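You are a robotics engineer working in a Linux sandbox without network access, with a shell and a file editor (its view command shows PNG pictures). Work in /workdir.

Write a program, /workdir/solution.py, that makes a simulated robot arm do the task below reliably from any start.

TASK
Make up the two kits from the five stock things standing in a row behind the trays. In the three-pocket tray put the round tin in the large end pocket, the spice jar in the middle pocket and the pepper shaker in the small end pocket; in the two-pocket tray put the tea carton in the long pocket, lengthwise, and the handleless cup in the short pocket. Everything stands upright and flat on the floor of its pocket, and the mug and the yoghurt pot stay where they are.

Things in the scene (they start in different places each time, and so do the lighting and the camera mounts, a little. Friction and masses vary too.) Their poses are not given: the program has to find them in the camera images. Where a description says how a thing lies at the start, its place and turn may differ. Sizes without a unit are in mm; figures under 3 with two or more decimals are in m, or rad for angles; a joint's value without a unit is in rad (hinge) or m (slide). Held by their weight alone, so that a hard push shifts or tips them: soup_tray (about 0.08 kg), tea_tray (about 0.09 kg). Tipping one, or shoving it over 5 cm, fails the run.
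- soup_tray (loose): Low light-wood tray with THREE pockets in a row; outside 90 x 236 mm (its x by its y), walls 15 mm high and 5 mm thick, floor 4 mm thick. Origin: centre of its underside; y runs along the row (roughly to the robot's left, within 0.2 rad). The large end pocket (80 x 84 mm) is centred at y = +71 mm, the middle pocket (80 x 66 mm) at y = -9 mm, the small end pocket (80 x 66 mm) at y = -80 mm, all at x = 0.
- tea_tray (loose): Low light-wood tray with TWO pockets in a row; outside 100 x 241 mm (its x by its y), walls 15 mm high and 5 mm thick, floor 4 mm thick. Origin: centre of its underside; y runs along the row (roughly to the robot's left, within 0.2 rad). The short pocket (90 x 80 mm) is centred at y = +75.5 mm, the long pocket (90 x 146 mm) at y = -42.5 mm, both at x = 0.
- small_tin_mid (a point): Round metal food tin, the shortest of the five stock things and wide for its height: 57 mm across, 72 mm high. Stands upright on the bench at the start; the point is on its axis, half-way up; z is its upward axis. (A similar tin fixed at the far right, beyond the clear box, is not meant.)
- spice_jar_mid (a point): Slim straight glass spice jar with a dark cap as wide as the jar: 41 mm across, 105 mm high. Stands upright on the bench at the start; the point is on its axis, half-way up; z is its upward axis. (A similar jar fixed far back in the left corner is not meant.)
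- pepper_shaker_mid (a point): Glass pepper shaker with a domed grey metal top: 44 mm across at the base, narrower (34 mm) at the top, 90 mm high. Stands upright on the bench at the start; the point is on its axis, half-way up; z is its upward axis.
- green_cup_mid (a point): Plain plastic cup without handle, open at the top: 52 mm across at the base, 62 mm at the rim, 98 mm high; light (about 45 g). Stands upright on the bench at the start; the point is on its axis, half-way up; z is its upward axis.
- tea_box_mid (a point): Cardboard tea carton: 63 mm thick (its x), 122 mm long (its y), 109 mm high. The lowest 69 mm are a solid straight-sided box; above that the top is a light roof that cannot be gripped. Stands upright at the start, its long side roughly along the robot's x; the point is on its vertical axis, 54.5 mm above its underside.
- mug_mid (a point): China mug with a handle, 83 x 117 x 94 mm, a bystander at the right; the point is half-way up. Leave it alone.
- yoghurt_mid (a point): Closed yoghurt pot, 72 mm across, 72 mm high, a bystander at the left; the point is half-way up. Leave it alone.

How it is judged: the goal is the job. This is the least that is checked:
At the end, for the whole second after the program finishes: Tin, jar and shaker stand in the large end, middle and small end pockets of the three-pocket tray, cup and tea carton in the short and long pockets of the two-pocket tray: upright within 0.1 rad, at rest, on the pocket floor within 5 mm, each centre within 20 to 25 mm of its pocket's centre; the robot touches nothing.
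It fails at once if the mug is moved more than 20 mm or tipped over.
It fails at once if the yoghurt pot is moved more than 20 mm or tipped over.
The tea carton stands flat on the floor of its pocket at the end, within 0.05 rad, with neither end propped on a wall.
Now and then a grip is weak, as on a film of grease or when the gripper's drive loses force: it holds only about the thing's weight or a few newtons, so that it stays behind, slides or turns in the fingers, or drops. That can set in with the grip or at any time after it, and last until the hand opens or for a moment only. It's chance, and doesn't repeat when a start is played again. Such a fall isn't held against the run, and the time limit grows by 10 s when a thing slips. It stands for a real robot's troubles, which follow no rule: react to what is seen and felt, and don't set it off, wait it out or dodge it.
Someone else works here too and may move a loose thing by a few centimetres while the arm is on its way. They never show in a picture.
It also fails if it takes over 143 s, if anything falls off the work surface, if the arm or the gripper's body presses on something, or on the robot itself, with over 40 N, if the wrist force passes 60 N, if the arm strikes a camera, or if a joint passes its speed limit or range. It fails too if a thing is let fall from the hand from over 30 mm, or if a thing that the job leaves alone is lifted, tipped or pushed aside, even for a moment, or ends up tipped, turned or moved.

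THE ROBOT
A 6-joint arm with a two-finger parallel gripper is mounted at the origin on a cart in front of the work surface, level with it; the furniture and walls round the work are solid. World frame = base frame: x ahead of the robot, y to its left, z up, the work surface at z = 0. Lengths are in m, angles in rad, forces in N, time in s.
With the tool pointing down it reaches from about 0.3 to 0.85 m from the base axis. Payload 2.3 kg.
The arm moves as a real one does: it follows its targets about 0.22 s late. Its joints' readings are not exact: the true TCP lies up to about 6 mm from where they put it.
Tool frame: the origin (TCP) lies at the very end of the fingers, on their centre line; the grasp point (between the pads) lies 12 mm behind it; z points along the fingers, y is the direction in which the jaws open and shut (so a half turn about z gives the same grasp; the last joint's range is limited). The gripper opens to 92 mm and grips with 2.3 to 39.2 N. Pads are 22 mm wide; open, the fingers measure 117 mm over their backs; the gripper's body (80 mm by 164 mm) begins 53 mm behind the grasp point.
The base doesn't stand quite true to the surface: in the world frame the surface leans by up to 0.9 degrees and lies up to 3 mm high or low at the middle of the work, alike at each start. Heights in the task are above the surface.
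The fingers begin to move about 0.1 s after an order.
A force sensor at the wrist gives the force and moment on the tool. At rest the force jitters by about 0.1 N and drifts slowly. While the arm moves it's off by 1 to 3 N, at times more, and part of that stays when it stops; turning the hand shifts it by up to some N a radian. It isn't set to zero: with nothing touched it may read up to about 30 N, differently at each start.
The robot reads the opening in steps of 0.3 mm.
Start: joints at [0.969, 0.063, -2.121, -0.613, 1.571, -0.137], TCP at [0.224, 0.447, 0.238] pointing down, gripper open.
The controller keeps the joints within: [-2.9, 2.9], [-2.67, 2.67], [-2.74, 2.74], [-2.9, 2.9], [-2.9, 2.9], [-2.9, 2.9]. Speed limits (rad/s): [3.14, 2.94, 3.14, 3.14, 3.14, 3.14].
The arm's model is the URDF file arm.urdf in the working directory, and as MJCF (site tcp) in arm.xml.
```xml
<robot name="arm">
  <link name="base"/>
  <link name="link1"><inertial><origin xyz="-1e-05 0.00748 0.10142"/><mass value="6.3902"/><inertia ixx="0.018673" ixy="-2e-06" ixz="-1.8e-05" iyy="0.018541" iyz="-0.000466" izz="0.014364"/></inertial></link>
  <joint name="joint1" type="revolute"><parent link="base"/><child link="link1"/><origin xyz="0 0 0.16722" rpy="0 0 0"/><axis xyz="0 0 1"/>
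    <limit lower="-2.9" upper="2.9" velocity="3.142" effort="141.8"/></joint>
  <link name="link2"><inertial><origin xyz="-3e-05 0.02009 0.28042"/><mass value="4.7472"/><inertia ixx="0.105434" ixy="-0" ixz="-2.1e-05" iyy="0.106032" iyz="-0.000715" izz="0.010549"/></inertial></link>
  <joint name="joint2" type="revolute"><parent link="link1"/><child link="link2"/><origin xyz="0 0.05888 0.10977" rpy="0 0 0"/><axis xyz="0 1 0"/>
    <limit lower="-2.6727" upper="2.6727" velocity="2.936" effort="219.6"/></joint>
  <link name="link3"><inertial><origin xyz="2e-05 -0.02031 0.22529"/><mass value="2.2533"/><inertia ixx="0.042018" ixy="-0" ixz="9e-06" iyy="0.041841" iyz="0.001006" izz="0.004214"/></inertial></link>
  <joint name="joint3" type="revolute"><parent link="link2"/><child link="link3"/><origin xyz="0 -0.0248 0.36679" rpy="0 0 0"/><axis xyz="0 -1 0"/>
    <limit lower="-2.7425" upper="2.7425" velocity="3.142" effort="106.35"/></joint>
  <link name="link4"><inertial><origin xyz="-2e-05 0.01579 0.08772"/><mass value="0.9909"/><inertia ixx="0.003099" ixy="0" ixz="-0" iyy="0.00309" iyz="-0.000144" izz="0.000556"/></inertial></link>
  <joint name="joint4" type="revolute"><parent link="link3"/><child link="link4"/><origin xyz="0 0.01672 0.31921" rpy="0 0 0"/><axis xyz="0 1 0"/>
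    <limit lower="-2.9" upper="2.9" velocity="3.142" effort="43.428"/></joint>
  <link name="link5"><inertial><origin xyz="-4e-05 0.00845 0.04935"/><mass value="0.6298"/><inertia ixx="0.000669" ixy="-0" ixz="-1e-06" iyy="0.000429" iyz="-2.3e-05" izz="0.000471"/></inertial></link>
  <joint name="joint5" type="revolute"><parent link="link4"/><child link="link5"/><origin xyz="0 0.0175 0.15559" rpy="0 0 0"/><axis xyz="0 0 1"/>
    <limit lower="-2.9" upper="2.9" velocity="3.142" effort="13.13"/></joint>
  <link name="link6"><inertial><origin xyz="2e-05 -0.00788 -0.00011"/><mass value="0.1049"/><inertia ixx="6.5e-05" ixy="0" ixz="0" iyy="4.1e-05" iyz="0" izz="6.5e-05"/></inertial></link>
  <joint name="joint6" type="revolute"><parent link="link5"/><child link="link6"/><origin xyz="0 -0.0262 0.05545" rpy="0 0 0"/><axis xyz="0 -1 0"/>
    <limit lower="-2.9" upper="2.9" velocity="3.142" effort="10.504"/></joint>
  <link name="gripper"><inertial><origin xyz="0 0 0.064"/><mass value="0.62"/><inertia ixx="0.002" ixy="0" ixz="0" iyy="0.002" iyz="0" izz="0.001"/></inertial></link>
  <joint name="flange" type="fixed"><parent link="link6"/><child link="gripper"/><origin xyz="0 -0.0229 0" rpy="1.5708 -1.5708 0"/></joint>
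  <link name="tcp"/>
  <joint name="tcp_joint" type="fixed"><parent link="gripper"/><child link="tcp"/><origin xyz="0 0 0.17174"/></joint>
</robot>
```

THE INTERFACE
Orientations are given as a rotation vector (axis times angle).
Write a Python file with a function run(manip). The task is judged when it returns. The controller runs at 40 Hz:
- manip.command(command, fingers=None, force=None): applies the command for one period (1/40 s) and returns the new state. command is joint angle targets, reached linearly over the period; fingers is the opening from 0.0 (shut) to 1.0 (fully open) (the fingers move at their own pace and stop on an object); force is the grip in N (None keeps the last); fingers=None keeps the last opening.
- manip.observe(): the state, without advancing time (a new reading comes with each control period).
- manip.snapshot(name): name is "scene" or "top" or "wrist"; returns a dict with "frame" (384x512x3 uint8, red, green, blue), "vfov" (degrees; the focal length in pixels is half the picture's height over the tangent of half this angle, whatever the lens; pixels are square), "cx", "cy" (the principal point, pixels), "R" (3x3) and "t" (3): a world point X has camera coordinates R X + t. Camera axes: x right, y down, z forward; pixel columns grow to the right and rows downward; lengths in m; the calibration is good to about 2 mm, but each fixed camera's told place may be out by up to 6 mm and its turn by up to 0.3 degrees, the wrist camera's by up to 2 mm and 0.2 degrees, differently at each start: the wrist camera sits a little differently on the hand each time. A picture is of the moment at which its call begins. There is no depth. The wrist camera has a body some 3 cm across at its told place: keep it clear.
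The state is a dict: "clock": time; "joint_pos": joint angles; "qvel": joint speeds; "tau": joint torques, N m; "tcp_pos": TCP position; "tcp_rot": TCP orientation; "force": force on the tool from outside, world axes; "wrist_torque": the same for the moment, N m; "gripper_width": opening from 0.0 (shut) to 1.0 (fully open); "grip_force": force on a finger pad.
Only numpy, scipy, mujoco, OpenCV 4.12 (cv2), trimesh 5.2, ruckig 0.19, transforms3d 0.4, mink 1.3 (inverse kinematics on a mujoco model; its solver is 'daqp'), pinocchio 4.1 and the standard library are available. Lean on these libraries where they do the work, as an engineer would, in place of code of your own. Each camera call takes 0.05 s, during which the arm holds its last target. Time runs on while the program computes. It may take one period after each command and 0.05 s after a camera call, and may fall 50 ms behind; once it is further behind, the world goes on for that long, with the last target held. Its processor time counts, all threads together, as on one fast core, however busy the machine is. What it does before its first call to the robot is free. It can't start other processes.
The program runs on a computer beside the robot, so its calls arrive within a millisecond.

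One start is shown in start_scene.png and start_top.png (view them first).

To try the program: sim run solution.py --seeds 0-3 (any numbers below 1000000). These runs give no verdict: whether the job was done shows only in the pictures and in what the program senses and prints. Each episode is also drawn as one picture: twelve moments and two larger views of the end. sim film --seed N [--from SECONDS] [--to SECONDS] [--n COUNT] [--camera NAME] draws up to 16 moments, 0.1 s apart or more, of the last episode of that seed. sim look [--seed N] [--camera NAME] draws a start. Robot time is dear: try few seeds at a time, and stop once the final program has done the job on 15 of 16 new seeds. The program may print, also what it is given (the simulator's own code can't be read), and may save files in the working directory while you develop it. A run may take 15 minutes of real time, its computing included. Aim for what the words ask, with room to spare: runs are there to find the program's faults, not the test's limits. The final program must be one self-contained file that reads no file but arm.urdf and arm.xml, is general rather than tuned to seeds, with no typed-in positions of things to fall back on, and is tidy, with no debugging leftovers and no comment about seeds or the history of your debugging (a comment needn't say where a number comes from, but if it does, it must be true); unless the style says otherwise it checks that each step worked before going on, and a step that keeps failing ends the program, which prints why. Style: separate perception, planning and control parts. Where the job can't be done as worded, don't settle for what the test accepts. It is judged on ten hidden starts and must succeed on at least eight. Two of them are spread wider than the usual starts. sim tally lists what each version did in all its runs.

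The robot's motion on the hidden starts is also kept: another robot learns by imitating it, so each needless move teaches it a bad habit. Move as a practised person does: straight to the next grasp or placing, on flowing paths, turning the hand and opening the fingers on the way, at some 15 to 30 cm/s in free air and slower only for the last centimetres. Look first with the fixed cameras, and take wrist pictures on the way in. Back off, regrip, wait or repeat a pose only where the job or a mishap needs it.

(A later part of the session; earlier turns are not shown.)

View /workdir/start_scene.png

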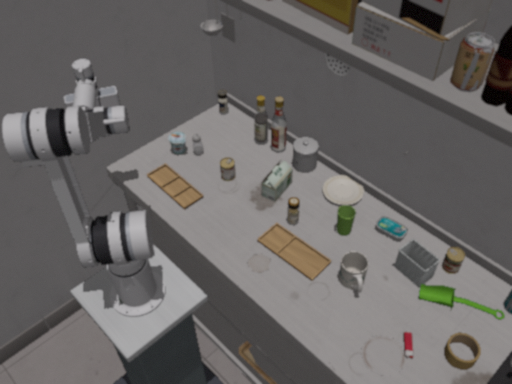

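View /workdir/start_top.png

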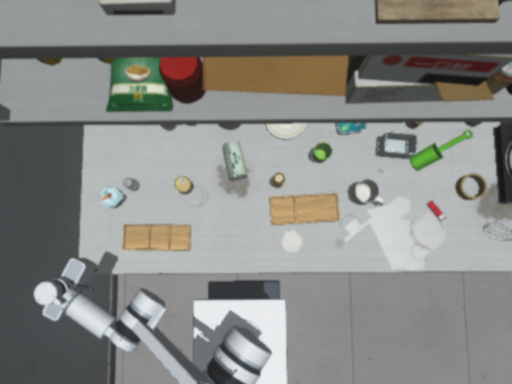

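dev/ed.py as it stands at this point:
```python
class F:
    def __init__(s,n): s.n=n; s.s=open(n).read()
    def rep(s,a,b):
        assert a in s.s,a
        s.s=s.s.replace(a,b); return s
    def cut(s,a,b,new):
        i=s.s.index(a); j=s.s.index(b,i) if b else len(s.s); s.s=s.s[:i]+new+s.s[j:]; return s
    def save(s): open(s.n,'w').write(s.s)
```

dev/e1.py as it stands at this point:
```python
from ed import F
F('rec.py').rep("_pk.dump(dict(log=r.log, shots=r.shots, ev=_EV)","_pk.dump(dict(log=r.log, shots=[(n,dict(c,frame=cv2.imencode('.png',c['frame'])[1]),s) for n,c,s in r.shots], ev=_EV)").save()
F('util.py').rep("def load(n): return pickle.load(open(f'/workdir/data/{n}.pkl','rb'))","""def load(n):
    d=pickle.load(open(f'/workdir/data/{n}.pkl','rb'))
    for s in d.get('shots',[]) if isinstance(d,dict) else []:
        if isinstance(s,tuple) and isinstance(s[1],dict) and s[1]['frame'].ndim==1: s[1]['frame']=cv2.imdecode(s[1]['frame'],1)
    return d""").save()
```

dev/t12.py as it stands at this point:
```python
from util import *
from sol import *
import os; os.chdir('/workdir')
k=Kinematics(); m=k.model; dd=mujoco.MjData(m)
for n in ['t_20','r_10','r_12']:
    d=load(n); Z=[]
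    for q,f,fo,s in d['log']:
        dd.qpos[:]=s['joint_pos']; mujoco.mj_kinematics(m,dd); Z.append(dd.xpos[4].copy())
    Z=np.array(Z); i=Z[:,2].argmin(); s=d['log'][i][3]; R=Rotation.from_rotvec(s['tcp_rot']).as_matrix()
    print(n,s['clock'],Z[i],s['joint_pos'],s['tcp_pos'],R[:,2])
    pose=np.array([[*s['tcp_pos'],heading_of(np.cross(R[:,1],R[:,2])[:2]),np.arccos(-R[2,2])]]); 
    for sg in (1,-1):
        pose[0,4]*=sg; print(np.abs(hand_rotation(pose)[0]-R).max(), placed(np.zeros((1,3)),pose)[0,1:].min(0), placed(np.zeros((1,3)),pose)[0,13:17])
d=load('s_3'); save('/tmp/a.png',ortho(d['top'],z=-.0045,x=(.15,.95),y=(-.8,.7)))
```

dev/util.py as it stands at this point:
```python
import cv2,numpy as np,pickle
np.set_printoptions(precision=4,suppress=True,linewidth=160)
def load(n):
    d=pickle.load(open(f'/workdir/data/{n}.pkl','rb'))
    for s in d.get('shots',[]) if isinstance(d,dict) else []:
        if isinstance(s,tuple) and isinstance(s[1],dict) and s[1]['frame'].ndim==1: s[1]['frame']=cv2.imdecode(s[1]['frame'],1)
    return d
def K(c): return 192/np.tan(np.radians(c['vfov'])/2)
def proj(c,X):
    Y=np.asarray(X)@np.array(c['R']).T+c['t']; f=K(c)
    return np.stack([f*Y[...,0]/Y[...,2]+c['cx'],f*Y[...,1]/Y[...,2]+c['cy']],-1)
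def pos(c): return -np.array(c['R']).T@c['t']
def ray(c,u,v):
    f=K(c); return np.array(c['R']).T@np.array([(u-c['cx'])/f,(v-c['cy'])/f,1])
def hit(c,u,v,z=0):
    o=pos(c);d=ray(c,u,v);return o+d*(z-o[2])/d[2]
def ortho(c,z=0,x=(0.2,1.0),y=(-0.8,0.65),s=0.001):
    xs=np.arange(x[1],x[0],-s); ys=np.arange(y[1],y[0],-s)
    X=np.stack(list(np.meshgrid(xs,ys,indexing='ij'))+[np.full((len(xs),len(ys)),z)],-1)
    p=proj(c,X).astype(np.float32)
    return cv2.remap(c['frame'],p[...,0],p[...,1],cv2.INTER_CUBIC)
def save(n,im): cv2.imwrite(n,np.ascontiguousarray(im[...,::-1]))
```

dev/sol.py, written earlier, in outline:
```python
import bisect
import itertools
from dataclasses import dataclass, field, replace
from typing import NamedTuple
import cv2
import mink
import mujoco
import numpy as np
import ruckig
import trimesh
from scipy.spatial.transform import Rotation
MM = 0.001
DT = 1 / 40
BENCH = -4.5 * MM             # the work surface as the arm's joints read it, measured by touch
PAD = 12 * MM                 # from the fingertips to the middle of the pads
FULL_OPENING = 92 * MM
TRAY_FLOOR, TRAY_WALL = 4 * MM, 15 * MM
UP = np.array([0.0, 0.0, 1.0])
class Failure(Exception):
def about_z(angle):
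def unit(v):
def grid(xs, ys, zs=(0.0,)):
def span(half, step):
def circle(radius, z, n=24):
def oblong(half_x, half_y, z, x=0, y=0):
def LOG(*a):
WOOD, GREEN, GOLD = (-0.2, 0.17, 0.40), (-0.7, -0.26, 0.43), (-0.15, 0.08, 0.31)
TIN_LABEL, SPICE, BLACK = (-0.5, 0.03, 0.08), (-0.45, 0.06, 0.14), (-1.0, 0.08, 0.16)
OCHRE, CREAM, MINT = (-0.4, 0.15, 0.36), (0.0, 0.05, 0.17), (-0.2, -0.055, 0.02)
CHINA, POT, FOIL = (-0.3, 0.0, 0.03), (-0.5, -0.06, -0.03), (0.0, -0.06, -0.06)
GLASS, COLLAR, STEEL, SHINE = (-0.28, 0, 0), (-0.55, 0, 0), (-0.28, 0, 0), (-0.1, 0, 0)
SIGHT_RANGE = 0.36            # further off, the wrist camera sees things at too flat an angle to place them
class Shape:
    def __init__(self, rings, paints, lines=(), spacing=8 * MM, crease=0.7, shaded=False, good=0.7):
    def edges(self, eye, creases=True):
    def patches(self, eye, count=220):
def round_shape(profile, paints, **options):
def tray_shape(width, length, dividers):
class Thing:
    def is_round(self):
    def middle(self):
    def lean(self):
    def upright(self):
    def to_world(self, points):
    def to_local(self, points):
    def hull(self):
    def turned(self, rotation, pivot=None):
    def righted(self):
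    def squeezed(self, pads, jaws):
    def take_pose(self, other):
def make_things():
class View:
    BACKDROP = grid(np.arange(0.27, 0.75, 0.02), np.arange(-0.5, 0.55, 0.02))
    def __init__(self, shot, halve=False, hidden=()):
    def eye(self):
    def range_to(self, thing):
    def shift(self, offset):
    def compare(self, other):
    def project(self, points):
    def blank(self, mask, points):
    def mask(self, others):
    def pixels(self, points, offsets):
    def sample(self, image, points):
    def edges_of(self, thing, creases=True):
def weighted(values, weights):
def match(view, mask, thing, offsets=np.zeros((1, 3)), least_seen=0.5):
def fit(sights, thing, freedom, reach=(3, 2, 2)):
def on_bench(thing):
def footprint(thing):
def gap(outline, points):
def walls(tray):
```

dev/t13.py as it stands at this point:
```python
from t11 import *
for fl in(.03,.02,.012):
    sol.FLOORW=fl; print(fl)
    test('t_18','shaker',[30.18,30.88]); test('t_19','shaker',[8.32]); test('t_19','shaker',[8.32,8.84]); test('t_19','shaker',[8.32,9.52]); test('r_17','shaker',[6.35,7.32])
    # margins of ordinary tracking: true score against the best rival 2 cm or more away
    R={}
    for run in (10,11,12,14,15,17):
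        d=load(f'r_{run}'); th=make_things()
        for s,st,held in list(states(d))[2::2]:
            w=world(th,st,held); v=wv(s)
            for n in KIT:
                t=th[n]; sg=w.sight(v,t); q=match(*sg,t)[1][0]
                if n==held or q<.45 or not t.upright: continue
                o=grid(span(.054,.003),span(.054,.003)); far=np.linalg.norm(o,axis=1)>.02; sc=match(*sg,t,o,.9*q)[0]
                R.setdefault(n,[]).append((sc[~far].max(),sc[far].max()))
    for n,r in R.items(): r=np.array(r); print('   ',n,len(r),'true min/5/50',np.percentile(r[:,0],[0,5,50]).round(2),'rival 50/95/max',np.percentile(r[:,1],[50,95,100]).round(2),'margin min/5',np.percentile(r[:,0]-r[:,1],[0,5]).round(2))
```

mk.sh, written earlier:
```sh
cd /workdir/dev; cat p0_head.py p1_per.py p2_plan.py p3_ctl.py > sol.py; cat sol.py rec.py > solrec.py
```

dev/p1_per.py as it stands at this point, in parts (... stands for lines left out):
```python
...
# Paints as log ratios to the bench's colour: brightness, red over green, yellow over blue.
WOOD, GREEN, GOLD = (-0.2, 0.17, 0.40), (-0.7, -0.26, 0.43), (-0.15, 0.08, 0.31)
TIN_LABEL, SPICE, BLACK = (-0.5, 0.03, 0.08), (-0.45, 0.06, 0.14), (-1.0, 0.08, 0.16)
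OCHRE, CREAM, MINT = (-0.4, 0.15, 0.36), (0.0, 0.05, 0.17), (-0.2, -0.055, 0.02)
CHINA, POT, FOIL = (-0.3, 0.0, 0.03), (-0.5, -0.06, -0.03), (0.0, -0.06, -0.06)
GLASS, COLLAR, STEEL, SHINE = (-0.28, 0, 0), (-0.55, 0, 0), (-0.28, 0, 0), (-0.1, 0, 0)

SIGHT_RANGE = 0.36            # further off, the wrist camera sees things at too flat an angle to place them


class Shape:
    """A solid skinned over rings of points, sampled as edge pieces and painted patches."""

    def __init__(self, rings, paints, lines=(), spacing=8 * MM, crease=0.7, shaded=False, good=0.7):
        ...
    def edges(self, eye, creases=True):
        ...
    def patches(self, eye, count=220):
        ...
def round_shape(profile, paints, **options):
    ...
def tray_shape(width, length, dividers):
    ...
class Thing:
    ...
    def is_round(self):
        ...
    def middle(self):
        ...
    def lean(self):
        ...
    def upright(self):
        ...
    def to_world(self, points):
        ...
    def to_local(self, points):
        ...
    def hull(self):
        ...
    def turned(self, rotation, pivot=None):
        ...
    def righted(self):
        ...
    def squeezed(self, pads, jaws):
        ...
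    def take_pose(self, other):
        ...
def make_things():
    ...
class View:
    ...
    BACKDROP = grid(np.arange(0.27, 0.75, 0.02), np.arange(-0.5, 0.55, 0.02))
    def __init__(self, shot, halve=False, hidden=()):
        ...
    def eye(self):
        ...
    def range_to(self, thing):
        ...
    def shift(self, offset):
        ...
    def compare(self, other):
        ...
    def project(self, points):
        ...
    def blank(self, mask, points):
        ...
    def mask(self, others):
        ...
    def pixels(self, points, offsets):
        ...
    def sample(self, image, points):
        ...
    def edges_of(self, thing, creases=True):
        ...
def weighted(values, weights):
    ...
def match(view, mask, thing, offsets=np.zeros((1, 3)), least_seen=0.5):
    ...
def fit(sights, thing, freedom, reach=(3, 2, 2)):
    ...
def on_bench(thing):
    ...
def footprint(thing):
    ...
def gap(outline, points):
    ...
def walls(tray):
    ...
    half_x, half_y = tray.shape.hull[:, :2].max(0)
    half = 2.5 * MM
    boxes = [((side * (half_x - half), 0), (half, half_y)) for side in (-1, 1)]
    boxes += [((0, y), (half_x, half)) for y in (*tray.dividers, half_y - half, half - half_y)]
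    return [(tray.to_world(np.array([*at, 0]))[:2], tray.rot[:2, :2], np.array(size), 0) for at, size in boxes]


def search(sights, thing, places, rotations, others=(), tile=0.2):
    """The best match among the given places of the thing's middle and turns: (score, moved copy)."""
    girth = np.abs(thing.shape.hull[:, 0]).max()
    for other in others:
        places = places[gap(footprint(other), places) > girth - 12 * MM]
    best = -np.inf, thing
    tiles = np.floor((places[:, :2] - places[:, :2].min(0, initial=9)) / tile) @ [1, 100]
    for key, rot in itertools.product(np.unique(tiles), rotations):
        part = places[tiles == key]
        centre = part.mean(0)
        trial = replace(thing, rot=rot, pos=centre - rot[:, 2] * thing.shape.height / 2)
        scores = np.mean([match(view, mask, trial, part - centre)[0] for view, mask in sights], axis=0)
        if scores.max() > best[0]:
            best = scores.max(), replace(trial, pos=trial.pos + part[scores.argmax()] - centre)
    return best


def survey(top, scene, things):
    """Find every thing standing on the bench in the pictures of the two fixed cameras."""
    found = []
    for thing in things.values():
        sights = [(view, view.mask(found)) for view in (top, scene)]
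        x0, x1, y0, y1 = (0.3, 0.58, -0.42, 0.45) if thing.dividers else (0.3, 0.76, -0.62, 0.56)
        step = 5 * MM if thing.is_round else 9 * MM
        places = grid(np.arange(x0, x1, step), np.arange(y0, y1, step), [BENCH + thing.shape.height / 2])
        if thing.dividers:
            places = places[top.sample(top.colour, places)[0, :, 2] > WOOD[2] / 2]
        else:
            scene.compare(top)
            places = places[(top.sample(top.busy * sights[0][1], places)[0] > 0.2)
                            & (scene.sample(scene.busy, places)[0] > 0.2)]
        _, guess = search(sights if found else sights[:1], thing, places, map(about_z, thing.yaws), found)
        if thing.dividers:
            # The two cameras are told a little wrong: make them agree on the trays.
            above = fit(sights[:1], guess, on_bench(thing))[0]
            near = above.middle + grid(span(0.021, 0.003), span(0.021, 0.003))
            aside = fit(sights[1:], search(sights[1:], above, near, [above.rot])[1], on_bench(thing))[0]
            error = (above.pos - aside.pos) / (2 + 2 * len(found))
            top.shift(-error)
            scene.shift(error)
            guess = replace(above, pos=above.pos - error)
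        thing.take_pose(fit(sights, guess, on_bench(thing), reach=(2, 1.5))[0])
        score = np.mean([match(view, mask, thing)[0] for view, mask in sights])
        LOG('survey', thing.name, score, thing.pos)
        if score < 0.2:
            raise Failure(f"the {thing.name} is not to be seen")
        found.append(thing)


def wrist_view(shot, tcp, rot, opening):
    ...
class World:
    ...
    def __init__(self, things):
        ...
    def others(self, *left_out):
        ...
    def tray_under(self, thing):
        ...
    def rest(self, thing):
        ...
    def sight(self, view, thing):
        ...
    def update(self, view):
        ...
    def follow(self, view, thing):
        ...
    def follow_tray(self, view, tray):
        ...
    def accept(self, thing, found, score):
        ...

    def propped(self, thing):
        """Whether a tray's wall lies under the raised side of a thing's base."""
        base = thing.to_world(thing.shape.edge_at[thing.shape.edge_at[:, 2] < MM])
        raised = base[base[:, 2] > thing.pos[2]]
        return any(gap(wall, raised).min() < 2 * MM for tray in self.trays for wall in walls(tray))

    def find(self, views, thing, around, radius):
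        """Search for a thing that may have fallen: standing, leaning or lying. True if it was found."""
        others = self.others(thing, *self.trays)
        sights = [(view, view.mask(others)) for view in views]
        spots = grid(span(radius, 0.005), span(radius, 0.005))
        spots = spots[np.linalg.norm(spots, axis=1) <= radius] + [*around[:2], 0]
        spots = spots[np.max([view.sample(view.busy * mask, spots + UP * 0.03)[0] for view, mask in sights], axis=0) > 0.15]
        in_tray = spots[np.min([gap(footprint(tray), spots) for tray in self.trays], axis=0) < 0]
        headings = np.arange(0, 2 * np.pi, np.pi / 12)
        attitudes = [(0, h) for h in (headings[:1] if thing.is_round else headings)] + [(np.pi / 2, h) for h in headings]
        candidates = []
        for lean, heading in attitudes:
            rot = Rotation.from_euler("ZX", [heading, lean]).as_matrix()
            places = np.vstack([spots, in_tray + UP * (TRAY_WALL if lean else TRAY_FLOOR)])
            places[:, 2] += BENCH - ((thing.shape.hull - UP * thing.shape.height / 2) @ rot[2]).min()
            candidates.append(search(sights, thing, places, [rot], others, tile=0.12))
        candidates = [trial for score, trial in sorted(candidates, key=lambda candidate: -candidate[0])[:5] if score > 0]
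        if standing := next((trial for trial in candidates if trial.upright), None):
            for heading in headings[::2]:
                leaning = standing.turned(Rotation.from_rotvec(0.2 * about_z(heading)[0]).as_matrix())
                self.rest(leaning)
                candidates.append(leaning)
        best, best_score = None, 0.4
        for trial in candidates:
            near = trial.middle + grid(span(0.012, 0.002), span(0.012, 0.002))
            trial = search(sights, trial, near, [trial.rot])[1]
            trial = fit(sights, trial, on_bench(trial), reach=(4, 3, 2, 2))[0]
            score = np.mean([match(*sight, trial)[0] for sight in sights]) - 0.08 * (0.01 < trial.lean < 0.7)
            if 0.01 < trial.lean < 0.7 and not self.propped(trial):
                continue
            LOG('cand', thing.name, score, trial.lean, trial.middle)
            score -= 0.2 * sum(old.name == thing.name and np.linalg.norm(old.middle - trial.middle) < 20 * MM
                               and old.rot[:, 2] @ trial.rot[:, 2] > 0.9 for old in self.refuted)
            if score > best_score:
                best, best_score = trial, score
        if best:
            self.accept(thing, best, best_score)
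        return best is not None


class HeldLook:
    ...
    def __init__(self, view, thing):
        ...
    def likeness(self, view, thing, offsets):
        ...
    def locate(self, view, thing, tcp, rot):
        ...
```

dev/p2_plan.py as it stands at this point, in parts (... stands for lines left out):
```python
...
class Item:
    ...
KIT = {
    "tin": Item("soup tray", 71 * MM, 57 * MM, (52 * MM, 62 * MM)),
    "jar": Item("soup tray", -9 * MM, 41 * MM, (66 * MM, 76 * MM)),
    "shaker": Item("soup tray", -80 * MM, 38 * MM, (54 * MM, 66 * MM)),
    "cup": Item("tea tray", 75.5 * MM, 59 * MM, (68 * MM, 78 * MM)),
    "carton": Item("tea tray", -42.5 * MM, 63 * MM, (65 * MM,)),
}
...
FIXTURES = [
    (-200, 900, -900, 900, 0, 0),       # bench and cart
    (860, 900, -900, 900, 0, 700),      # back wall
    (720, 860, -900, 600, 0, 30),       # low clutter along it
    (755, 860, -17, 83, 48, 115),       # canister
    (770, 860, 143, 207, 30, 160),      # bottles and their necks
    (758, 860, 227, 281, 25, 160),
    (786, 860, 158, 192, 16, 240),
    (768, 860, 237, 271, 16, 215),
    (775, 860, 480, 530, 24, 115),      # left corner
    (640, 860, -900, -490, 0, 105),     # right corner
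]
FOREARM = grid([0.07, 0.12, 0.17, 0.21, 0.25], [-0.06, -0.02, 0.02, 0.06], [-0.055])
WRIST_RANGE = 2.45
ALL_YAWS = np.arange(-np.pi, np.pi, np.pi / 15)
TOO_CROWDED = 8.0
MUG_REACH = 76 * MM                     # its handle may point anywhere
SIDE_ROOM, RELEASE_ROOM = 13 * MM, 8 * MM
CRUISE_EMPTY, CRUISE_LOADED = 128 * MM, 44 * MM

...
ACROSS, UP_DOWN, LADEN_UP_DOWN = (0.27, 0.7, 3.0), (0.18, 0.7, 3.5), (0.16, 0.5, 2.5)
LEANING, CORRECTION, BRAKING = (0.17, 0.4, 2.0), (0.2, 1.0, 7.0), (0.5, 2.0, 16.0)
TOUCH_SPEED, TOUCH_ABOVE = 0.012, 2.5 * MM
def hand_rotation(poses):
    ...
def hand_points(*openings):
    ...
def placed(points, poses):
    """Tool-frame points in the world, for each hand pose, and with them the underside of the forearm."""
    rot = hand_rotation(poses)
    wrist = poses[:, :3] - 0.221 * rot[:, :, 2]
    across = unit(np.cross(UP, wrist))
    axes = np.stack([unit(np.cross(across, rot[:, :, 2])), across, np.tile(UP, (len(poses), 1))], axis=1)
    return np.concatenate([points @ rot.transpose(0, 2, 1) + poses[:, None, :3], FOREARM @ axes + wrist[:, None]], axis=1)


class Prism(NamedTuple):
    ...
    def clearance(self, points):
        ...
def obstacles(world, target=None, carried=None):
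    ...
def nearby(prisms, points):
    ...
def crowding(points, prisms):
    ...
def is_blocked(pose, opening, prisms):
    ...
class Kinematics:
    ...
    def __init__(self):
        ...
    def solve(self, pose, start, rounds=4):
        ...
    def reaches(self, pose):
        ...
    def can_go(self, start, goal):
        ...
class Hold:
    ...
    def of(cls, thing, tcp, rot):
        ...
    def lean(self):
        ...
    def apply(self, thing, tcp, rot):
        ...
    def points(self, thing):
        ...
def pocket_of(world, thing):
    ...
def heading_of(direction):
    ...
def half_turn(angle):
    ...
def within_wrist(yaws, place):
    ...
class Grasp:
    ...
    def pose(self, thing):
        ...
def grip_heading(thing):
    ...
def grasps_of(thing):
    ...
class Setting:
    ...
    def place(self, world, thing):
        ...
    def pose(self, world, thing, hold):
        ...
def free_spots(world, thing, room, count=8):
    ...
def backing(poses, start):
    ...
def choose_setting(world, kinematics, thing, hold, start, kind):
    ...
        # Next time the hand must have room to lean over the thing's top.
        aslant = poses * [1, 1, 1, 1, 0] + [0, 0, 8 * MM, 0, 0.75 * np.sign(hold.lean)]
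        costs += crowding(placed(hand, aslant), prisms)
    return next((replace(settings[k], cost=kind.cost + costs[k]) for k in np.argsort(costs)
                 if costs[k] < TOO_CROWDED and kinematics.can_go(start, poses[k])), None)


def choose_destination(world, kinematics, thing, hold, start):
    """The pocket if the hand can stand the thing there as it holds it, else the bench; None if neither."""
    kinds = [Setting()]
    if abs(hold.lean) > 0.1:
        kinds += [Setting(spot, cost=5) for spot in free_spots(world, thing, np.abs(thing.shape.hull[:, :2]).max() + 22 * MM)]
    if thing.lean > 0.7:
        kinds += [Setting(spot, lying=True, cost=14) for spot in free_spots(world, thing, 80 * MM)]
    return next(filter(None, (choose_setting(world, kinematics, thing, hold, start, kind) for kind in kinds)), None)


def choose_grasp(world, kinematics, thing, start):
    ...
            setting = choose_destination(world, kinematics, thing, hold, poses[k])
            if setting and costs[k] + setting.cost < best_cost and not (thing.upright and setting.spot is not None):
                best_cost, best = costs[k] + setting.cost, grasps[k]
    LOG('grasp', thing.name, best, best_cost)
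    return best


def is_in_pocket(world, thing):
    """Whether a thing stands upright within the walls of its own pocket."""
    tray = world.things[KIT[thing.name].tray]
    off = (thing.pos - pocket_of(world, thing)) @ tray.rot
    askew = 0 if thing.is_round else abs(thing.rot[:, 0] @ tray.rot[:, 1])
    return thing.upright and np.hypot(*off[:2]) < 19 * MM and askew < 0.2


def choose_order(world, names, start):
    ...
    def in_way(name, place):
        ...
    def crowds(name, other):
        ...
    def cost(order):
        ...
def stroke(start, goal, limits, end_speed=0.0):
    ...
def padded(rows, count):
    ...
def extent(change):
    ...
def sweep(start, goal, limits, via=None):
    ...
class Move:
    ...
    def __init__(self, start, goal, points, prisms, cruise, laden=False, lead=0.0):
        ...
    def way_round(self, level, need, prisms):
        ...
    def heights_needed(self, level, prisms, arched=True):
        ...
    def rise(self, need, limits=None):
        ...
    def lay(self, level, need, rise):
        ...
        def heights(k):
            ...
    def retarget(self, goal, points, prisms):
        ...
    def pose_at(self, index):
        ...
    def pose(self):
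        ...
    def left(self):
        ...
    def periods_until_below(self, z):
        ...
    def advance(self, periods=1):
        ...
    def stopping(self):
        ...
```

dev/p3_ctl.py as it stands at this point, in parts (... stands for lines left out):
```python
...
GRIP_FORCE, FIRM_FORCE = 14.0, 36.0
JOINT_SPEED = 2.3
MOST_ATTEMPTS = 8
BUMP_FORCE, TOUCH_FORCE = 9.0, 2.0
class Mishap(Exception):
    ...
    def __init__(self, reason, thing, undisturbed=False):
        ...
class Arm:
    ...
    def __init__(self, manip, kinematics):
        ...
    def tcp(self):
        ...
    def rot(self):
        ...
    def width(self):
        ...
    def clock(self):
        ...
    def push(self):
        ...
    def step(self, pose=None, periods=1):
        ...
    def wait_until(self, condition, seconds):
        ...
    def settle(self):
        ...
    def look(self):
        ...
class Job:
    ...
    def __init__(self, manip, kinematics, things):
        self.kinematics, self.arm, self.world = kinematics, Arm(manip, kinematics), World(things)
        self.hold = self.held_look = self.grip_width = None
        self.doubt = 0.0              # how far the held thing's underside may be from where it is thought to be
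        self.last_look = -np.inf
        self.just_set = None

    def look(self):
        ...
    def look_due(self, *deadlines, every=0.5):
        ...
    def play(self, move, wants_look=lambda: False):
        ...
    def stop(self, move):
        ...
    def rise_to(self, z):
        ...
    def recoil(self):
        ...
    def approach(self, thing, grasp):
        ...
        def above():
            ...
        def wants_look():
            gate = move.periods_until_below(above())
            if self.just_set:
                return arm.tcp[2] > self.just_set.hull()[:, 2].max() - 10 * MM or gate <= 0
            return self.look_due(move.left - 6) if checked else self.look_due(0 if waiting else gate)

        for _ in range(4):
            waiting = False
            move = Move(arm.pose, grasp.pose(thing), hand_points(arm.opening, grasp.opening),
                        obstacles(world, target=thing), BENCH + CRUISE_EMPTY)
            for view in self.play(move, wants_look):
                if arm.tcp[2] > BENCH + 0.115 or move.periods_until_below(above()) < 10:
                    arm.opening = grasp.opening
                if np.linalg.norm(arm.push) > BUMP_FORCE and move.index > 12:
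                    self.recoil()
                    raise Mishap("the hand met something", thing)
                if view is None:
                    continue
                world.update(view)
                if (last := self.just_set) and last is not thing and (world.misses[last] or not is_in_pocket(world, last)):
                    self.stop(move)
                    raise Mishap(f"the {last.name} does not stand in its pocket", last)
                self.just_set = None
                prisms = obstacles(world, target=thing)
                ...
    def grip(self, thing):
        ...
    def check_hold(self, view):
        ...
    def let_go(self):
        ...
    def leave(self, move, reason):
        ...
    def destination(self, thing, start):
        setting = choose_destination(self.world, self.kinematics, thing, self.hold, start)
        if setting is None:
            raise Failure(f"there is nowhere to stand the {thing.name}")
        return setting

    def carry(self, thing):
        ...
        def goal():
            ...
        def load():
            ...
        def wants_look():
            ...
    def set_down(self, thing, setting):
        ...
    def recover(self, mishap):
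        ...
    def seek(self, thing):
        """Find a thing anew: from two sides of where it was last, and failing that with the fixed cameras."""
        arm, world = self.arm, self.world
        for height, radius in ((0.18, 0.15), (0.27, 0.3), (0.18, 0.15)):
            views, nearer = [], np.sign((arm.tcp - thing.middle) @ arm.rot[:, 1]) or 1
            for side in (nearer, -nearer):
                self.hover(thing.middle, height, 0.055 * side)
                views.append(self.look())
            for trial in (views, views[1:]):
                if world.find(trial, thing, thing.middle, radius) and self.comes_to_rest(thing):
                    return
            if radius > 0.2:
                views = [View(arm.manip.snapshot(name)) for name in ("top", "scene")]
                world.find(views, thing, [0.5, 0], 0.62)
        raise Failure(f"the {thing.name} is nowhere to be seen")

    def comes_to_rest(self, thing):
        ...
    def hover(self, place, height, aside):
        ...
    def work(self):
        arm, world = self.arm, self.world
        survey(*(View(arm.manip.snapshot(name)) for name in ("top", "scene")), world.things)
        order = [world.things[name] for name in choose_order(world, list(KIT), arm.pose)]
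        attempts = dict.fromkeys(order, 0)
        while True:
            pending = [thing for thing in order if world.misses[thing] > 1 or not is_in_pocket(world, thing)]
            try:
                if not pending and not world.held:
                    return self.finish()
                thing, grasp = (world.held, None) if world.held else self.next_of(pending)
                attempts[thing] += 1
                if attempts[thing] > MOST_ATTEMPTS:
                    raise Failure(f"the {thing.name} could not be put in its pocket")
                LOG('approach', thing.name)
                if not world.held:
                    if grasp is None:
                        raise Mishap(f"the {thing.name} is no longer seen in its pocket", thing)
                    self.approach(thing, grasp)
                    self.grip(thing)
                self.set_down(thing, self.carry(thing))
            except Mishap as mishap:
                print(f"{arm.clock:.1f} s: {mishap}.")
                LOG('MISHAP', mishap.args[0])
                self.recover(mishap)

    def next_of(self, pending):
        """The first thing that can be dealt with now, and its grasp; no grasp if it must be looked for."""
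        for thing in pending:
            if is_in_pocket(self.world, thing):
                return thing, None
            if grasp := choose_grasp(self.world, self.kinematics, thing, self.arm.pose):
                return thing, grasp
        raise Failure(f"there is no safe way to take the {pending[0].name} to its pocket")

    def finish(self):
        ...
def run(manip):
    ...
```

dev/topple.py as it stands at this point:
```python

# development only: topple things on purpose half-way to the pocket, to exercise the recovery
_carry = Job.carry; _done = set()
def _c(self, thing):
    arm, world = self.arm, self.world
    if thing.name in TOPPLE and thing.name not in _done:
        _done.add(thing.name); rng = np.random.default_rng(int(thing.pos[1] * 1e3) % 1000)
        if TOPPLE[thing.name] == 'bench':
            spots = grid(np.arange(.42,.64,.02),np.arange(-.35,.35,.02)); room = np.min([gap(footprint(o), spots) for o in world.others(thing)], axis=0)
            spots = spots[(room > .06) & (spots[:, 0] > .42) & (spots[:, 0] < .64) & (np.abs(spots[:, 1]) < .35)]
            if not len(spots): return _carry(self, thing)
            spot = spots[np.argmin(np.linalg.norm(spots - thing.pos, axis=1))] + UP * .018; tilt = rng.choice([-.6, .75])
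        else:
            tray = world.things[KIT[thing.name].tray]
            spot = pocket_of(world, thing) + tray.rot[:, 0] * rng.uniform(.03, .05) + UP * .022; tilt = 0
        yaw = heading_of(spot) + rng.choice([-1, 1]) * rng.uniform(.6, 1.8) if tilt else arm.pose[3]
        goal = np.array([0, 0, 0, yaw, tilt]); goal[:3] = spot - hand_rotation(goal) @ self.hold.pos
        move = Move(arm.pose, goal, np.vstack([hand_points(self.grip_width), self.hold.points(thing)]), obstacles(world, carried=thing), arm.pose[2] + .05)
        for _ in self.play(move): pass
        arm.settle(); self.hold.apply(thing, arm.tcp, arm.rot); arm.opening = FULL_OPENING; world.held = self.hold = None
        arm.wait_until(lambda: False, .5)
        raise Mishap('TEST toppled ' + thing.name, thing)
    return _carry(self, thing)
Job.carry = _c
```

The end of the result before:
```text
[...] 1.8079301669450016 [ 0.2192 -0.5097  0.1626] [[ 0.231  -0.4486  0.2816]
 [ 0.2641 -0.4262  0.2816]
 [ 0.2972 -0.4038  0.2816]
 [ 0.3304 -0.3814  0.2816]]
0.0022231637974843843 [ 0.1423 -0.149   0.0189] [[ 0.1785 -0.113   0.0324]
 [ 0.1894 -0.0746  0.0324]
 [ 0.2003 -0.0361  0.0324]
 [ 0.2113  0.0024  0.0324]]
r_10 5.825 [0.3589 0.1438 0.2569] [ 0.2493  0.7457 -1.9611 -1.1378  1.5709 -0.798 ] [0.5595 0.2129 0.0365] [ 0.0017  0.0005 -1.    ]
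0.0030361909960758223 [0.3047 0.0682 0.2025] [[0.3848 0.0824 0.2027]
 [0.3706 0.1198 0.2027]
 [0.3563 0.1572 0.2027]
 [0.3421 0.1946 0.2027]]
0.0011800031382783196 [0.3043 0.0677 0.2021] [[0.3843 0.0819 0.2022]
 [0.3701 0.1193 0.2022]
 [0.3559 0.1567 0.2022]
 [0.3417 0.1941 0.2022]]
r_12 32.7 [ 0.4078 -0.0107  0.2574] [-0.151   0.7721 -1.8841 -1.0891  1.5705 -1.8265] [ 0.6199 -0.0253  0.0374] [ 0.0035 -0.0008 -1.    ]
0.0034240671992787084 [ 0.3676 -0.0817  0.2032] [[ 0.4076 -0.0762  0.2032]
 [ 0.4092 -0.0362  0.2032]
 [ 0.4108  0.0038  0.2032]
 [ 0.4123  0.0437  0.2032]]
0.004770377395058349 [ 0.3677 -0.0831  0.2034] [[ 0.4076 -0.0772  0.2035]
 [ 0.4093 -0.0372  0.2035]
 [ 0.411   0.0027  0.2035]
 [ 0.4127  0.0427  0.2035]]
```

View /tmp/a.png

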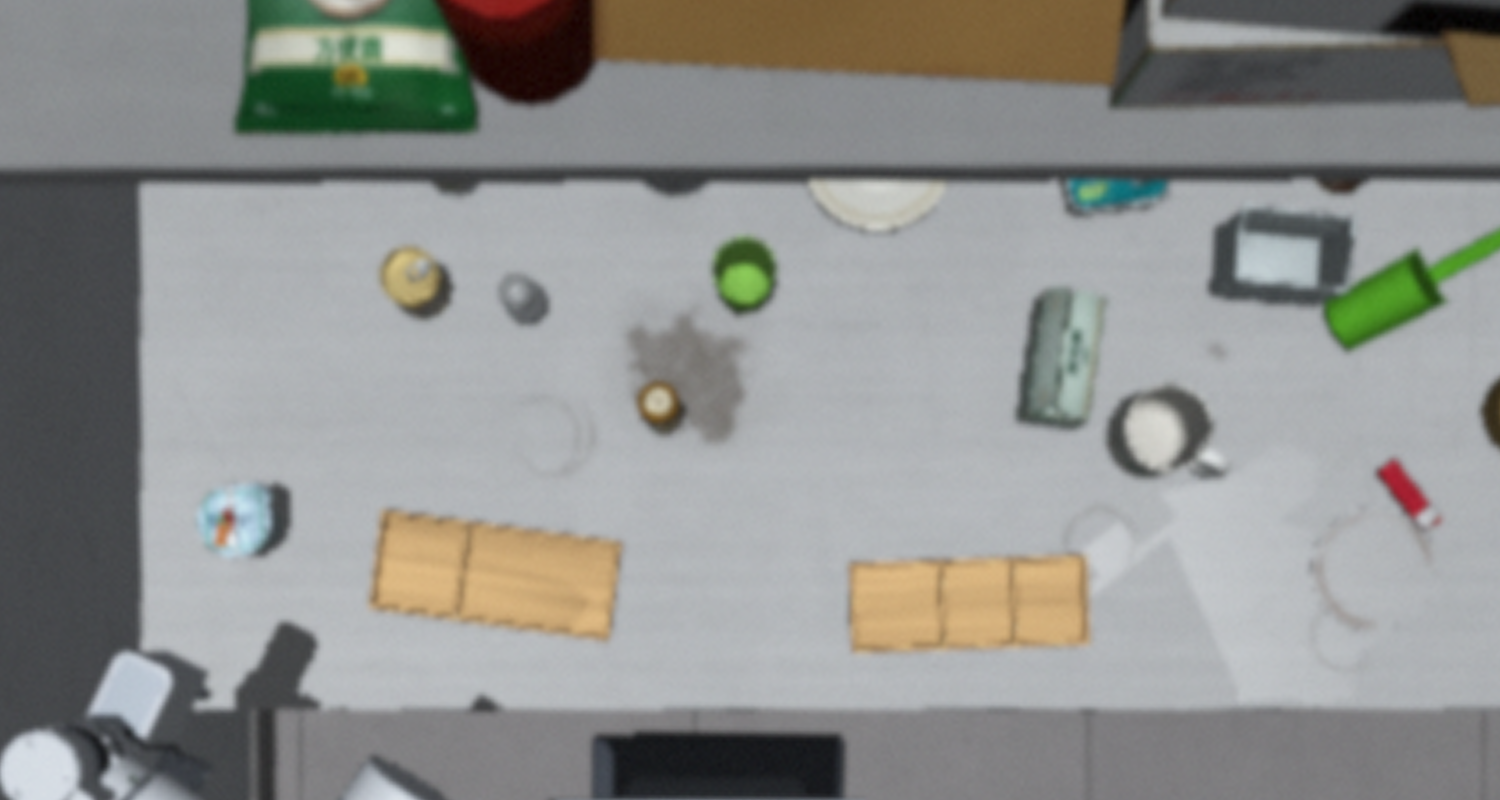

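```bash
cd /workdir/dev && export OPENBLAS_NUM_THREADS=1; cat > e1.py <<'E'
from ed import F
F('p1_per.py').rep('''SIGHT_RANGE = 0.36 ''','''WORK_AREA = 0.28, 0.76, -0.62, 0.56       # x and y limits of the bench within which things are looked for
TRAY_AREA = 0.28, 0.6, -0.46, 0.46
SIGHT_RANGE = 0.36 ''').rep('''        x0, x1, y0, y1 = (0.3, 0.58, -0.42, 0.45) if thing.dividers else (0.3, 0.76, -0.62, 0.56)
        step = 5 * MM if thing.is_round else 9 * MM
        places = grid(np.arange(x0, x1, step), np.arange(y0, y1, step), [BENCH + thing.shape.height / 2])
''','''        places = spots_in(TRAY_AREA if thing.dividers else WORK_AREA, 5 * MM if thing.is_round else 9 * MM)
        places[:, 2] = BENCH + thing.shape.height / 2
''').rep('''def search(sights''','''def spots_in(area, step):
    return grid(np.arange(*area[:2], step), np.arange(*area[2:], step))


def search(sights''').rep('''        spots = grid(span(radius, 0.005), span(radius, 0.005))
        spots = spots[np.linalg.norm(spots, axis=1) <= radius] + [*around[:2], 0]
''','''        spots = spots_in(WORK_AREA, 5 * MM)
        spots = spots[np.linalg.norm(spots[:, :2] - around[:2], axis=1) <= radius]
''').rep('''        spots = spots[np.max([view.sample(view.busy * mask, spots + UP * 0.03)[0] for view, mask in sights], axis=0) > 0.15]
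''','''        busy = np.max([view.sample(view.busy * mask, spots + UP * 0.03)[0] for view, mask in sights], axis=0)
        spots = spots[busy > 0.15]
''').rep('''        spots = spots_in(WORK_AREA, 5 * MM)
        spots = spots[np.linalg.norm(spots[:, :2] - around[:2], axis=1) <= radius]
        busy = np.max([view.sample(view.busy * mask, spots + UP * 0.03)[0] for view, mask in sights], axis=0)
        spots = spots[busy > 0.15]
''','''        spots = spots_in(WORK_AREA, 5 * MM)
        busy = np.max([view.sample(view.busy * mask, spots + UP * 0.03)[0] for view, mask in sights], axis=0)
        spots = spots[(busy > 0.15) & (np.linalg.norm((spots - thing.middle)[:, :2], axis=1) <= radius)]
''').rep('def find(self, views, thing, around, radius):','def find(self, views, thing, radius=np.inf):').save()
F('p2_plan.py').rep('''    across = unit(np.cross(UP, wrist))
''','''    plane = np.arctan2(wrist[:, 1], wrist[:, 0]) - np.arcsin(ARM_OFFSET / np.maximum(np.hypot(*wrist.T[:2]), ARM_OFFSET))
    across = np.c_[-np.sin(plane), np.cos(plane), 0 * plane]
''').rep('''WRIST_RANGE = 2.45''','''ARM_OFFSET = 68.3 * MM                  # from the base axis sideways to the plane in which the wrist moves
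WRIST_RANGE = 2.45''').rep('''def choose_destination(world, kinematics, thing, hold, start):
    """The pocket if the hand can stand the thing there as it holds it, else the bench; None if neither."""
    kinds = [Setting()]
    if abs(hold.lean) > 0.1:
''','''def choose_destination(world, kinematics, thing, hold, start, away_from=None):
    """The pocket if the hand can stand the thing there as it holds it, else the bench; None if neither."""
    kinds = [Setting()]
    if away_from:
        kinds = [Setting(spot) for spot in free_spots(world, thing, 75 * MM, 30)
                 if np.linalg.norm((spot - away_from.middle)[:2]) > 0.22]
    elif abs(hold.lean) > 0.1:
''').rep('''def is_in_pocket(''','''def choose_blocker(world, kinematics, thing, start):
    """A standing stock thing that must be set aside before a thing can be gripped; None if that would not help."""
    for other in sorted(map(world.things.get, KIT), key=lambda other: np.linalg.norm(other.middle - thing.middle))[1:3]:
        without = World({name: each for name, each in world.things.items() if each is not other})
        if other.upright and choose_grasp(without, kinematics, thing, start):
            return other
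    return None


def is_in_pocket(''').save()
F('p3_ctl.py').rep("world.find(trial, thing, thing.middle, radius)","world.find(trial, thing, radius)").rep("world.find(views, thing, [0.5, 0], 0.62)","world.find(views, thing)").rep(
"self.hold, start)\n        if setting is None","self.hold, start, self.making_way_for)\n        if setting is None").rep('''        self.just_set = None

    def look(self):''','''        self.just_set = None          # the thing last let go, until a picture has shown it standing
        self.making_way_for = None    # the thing for whose sake another is being set aside

    def look(self):''').rep('''                self.set_down(thing, self.carry(thing))
''','''                self.set_down(thing, self.carry(thing))
                order.sort(key=lambda other: other is not self.making_way_for)
''').rep('''        for thing in pending:
            if is_in_pocket(self.world, thing):
                return thing, None
            if grasp := choose_grasp(self.world, self.kinematics, thing, self.arm.pose):
                return thing, grasp
''','''        world, start, self.making_way_for = self.world, self.arm.pose, None
        for thing in pending:
            if is_in_pocket(world, thing):
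                return thing, None
            if grasp := choose_grasp(world, self.kinematics, thing, start):
                return thing, grasp
        for thing in pending:
            blocker = choose_blocker(world, self.kinematics, thing, start)
            if grasp := blocker and choose_grasp(world, self.kinematics, blocker, start):
                self.making_way_for = thing
                return blocker, grasp
''').save()
F('topple.py').rep("        for _ in self.play(move): pass\n","        for _ in self.play(move):\n            if arm.width < self.grip_width - .012:\n                self.hold.apply(thing, arm.tcp, arm.rot); world.held = self.hold = None; self.stop(move); _done.remove(thing.name); raise Mishap('TEST natural slip', thing)\n").save()
E
python e1.py; sh mk.sh; python t12.py | head -12; cat fake.py; cat lie.py
```

```text
t_20 52.2917 [ 0.2223 -0.0507  0.0353] [-0.4488  1.4497 -2.1524 -2.6516  0.5533  0.8734] [ 0.3638 -0.308   0.0636] [-0.0939 -0.8991 -0.4276]
1.8079301669450016 [ 0.232  -0.5038  0.1639] [[ 0.2412 -0.4425  0.2856]
 [ 0.2767 -0.4239  0.2856]
 [ 0.3121 -0.4053  0.2856]
 [ 0.3475 -0.3868  0.2856]]
0.0022231637974843843 [ 0.1752 -0.1386 -0.0414] [[ 0.2046 -0.0891 -0.0182]
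 [ 0.2219 -0.0531 -0.0182]
 [ 0.2393 -0.017  -0.0182]
 [ 0.2566  0.019  -0.0182]]
r_10 5.825 [0.3589 0.1438 0.2569] [ 0.2493  0.7457 -1.9611 -1.1378  1.5709 -0.798 ] [0.5595 0.2129 0.0365] [ 0.0017  0.0005 -1.    ]
0.0030361909960758223 [0.3026 0.0933 0.2025] [[0.3711 0.1032 0.2027]
 [0.3612 0.142  0.2027]
# kinematic dry run on stored start pictures: catches crashes and shows timing without robot time
import sys,os; sys.path.insert(0,'/workdir/dev'); os.chdir('/workdir')
from util import *
import sol,time
from sol import *
class Fake:
    def __init__(s,d):
        s.d=d; s.m=mujoco.MjModel.from_xml_path('arm.xml'); s.x=mujoco.MjData(s.m); s.q=[d['state']['joint_pos']]*9; s.t=0; s.w=1.; s.f=1.; s.log=[]; s.block=0; s.last=time.process_time(); s.slow=[]; s.zg=s.tg=0
    def observe(s):
        s.x.qpos[:]=s.q[-9]; mujoco.mj_kinematics(s.m,s.x)
        return dict(clock=s.t,joint_pos=s.q[-9],tcp_pos=s.x.site_xpos[0].copy(),tcp_rot=Rotation.from_matrix(s.x.site_xmat[0].reshape(3,3)).as_rotvec(),force=np.array([0,0,5.*(s.f==0 and s.x.site_xpos[0][2]<s.zg+.004 and s.t>s.tg+2)]),gripper_width=s.w,grip_force=14.*(s.f==0 and s.w<=s.block))
    def command(s,q,fingers=None,force=None):
        dt=time.process_time()-s.last
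        if dt>.045: s.slow.append((round(s.t,2),round(dt,3)))
        s.q.append(np.array(q)); s.t+=DT; s.f=s.f if fingers is None else fingers; s.w=max(s.w+np.clip(s.f-s.w,-.035,.035),s.block if s.f==0 else 0); o=s.observe(); s.log.append((q,fingers,force,o)); s.last=time.process_time(); return o
    def snapshot(s,n):
        s.command(s.q[-1]); s.command(s.q[-1]); return s.d[n]
def upd(self,view): self.seen=dict.fromkeys(self.things.values(),1)
World.update=upd; HeldLook.locate=lambda self,v,th,*a:(1.,replace(th))
og=Job.grip
def grip(self,thing,*a): self.arm.manip.block=KIT[thing.name].width/.092; og(self,thing,*a); self.arm.manip.zg=self.arm.tcp[2]; self.arm.manip.tg=self.arm.clock
Job.grip=grip
if __name__=='__main__':
  for i in range(int(sys.argv[1]),int(sys.argv[2])):
    f=Fake(load(f's_{i}')); ev=[]; sol.LOG=lambda *a: ev.append((f.t,)+a); run(f)
    Q=np.array(f.q); Q=cv2.blur(Q,(1,5)); X=np.array([l[3]['tcp_pos'] for l in f.log])
    print(i,'T %.1f'%f.t,'qv %.2f'%(np.abs(np.diff(Q,axis=0)).max()*40),'q3 %.2f q6 %.2f'%(Q[:,2].min(),np.abs(Q[:,5]).max()),'slow',f.slow[1:])
    print('   ',*['%s(y%.1f t%.2f h%.0f o%.0f c%.1f)'%(e[2],e[3].yaw,e[3].tilt,e[3].point[2]*1e3,e[3].opening*1e3,e[4]) for e in ev if e[1]=='grasp'])
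    pickle.dump(dict(log=f.log,ev=[],shots=[('top',f.d['top'],None)]),open(f'/workdir/data/f_{i}.pkl','wb'))
# offline: can a lying thing be stood up, for many places and headings?
from fake import *
import collections
rng=np.random.default_rng(int(sys.argv[1])); kin=Kinematics(); C=collections.Counter()
for trial in range(int(sys.argv[2])):
    i=rng.integers(24); f=Fake(load(f's_{i}')); th=make_things(); job=Job(f,kin,th); w=job.world
    survey(View(f.d['top']),View(f.d['scene']),th); order=choose_order(w,list(KIT),job.arm.pose)
    k=rng.choice([j for j in range(5) if order[j]!='carton']); t=th[order[k]]
    for n in order[:k]:
        th[n].pos=pocket_of(w,th[n]); th[n].rot=th[KIT[n].tray].rot
    for _ in range(200):
        u=rng.uniform(); p=u*t.pos+(1-u)*pocket_of(w,t)+np.r_[rng.normal(0,.04,2),0]; h=rng.uniform(-np.pi,np.pi)
        c=replace(t,rot=Rotation.from_euler('ZY',[h,np.pi/2]).as_matrix()); c.pos=p-c.rot[:,2]*c.shape.height/2; w.rest(c)
        pts=c.to_world(c.shape.edge_at)
        if min(gap(footprint(o),pts).min() for o in w.others(t,*w.trays))<.002: continue
        g=[gap(footprint(o),pts).min() for o in w.trays]
        if w.tray_under(c): c.pos=c.pos+UP*.011
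        elif min(g)<0: continue
        break
    t.take_pose(c); ev=[]; sol.LOG=lambda *a: ev.append(a); f.log.clear()
    try:
        job.hover(t.middle,.19,.05); t0=f.t; job.approach(t,job.next_of([t])[1]); job.grip(t); s=job.carry(t); pose=job.arm.pose.copy(); job.arm.settle(); err=np.linalg.norm(job.arm.tcp-pose[:3]); job.set_down(t,s)
        g=[e for e in ev if e[0]=='grasp'][0]; Q=cv2.blur(np.array(f.q),(1,5))
        r='pocket' if s.spot is None else 'lying' if s.lying else 'spot'; info='tilt %.2f -> %.2f cost %.1f yaw %.1f -> %.1f qv %.2f T %.1f err %.4f slow %.2f'%(g[2].tilt,pose[4],g[3],g[2].yaw,pose[3],np.abs(np.diff(Q,axis=0)).max()*40,f.t-t0,err,max([x[1] for x in f.slow[1:]]+[0]))
    except (Failure,Mishap) as e: r='FAIL'; info=str(e)
    C[r]+=1; print(i,t.name,p[:2].round(2),'head %.1f'%((h-heading_of(p)+np.pi)%(2*np.pi)-np.pi),'tray' if w.tray_under(c) else '',r,info)
print(C)
```

```bash
cd /workdir && export OPENBLAS_NUM_THREADS=1; cat dev/grab.py; cat > dev/t13.py <<'E'
from util import *
from sol import *
import sys,sol
A={}; P=[]; G=[]
for i in range(int(sys.argv[1]),int(sys.argv[2])):
    d=load(f's_{i}'); th=make_things(); ev=[]; sol.LOG=lambda *a: ev.append(a); T,S=View(d['top']),View(d['scene']); survey(T,S,th); w=World(th)
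    for t in th.values(): A.setdefault(t.name,[]).append([*t.pos[:2],heading_of(t.rot[:,0]),[e[2] for e in ev if e[1]==t.name][0]])
    P.append([np.hypot(*pocket_of(w,th[n])[:2]) for n in KIT])
    G.append(min(gap(footprint(a),b.hull()).min() for a in th.values() for b in th.values() if a is not b))
for k,v in A.items(): v=np.array(v); print(k,v.min(0),v.max(0))
print(np.sort(P,axis=0)[:4]); print(np.sort(G)[:8])
pickle.dump(A,open('/workdir/data/layouts.pkl','wb'))
E
cd dev; python t13.py 0 24; python lie.py 1 30 | tail -31 | grep -v " pocket tilt"
```

```text
import pickle, time
def run(manip):
    d={'state':manip.observe()}
    for n in ['scene','top','wrist']:
        d[n]=manip.snapshot(n)
    name='data/tmp_%d.pkl'%time.time_ns()
    pickle.dump(d,open(name,'wb'))
    print(name)
tea tray [ 0.346  -0.2572 -0.202   0.8817] [0.4994 0.3039 0.1957 1.0073]
soup tray [ 0.3469 -0.2985 -0.2003  0.7954] [0.5036 0.2913 0.1784 0.9867]
cup [ 0.5338 -0.3747  0.      0.8186] [0.6798 0.344  0.     1.0205]
tin [ 0.5281 -0.3457  0.      0.9212] [0.7039 0.3368 0.     1.2131]
jar [ 0.515  -0.2752  0.      0.7381] [0.6999 0.3702 0.     1.0696]
carton [ 0.5144 -0.3498 -2.3195  0.5232] [ 0.6674  0.3798 -1.1115  0.674 ]
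yoghurt [0.4248 0.3003 0.     0.5603] [0.5901 0.515  0.     0.885 ]
mug [ 0.4089 -0.5488  0.      0.5797] [ 0.5654 -0.3089  0.      0.974 ]
shaker [ 0.5442 -0.3298  0.      0.5291] [0.699  0.3072 0.     0.8426]
[[0.3848 0.4163 0.374  0.3853 0.4048]
 [0.3944 0.4225 0.3951 0.4206 0.4151]
 [0.3945 0.4239 0.3997 0.4296 0.4158]
 [0.4046 0.425  0.4068 0.4329 0.4315]]
[0.0273 0.028  0.0283 0.0286 0.0288 0.0291 0.0295 0.0303]
22 tin [ 0.66 -0.03] head 1.7  spot tilt 0.30 -> -1.27 cost 10.0 yaw 1.6 -> 1.5 qv 0.90 T 7.6 err 0.0012 slow 0.43
19 tin [ 0.47 -0.06] head 2.9  lying tilt 0.15 -> 0.15 cost 21.9 yaw -0.4 -> 0.4 qv 2.19 T 5.0 err 0.0012 slow 0.33
19 tin [ 0.5  -0.03] head -3.0  lying tilt 0.30 -> 0.30 cost 22.4 yaw 0.1 -> 0.4 qv 1.98 T 4.7 err 0.0013 slow 0.24
8 cup [ 0.47 -0.12] head -0.8 tray lying tilt 0.00 -> -0.00 cost 20.1 yaw 2.1 -> 2.1 qv 1.70 T 6.6 err 0.0027 slow 0.43
Counter({'pocket': 26, 'lying': 3, 'spot': 1})
```

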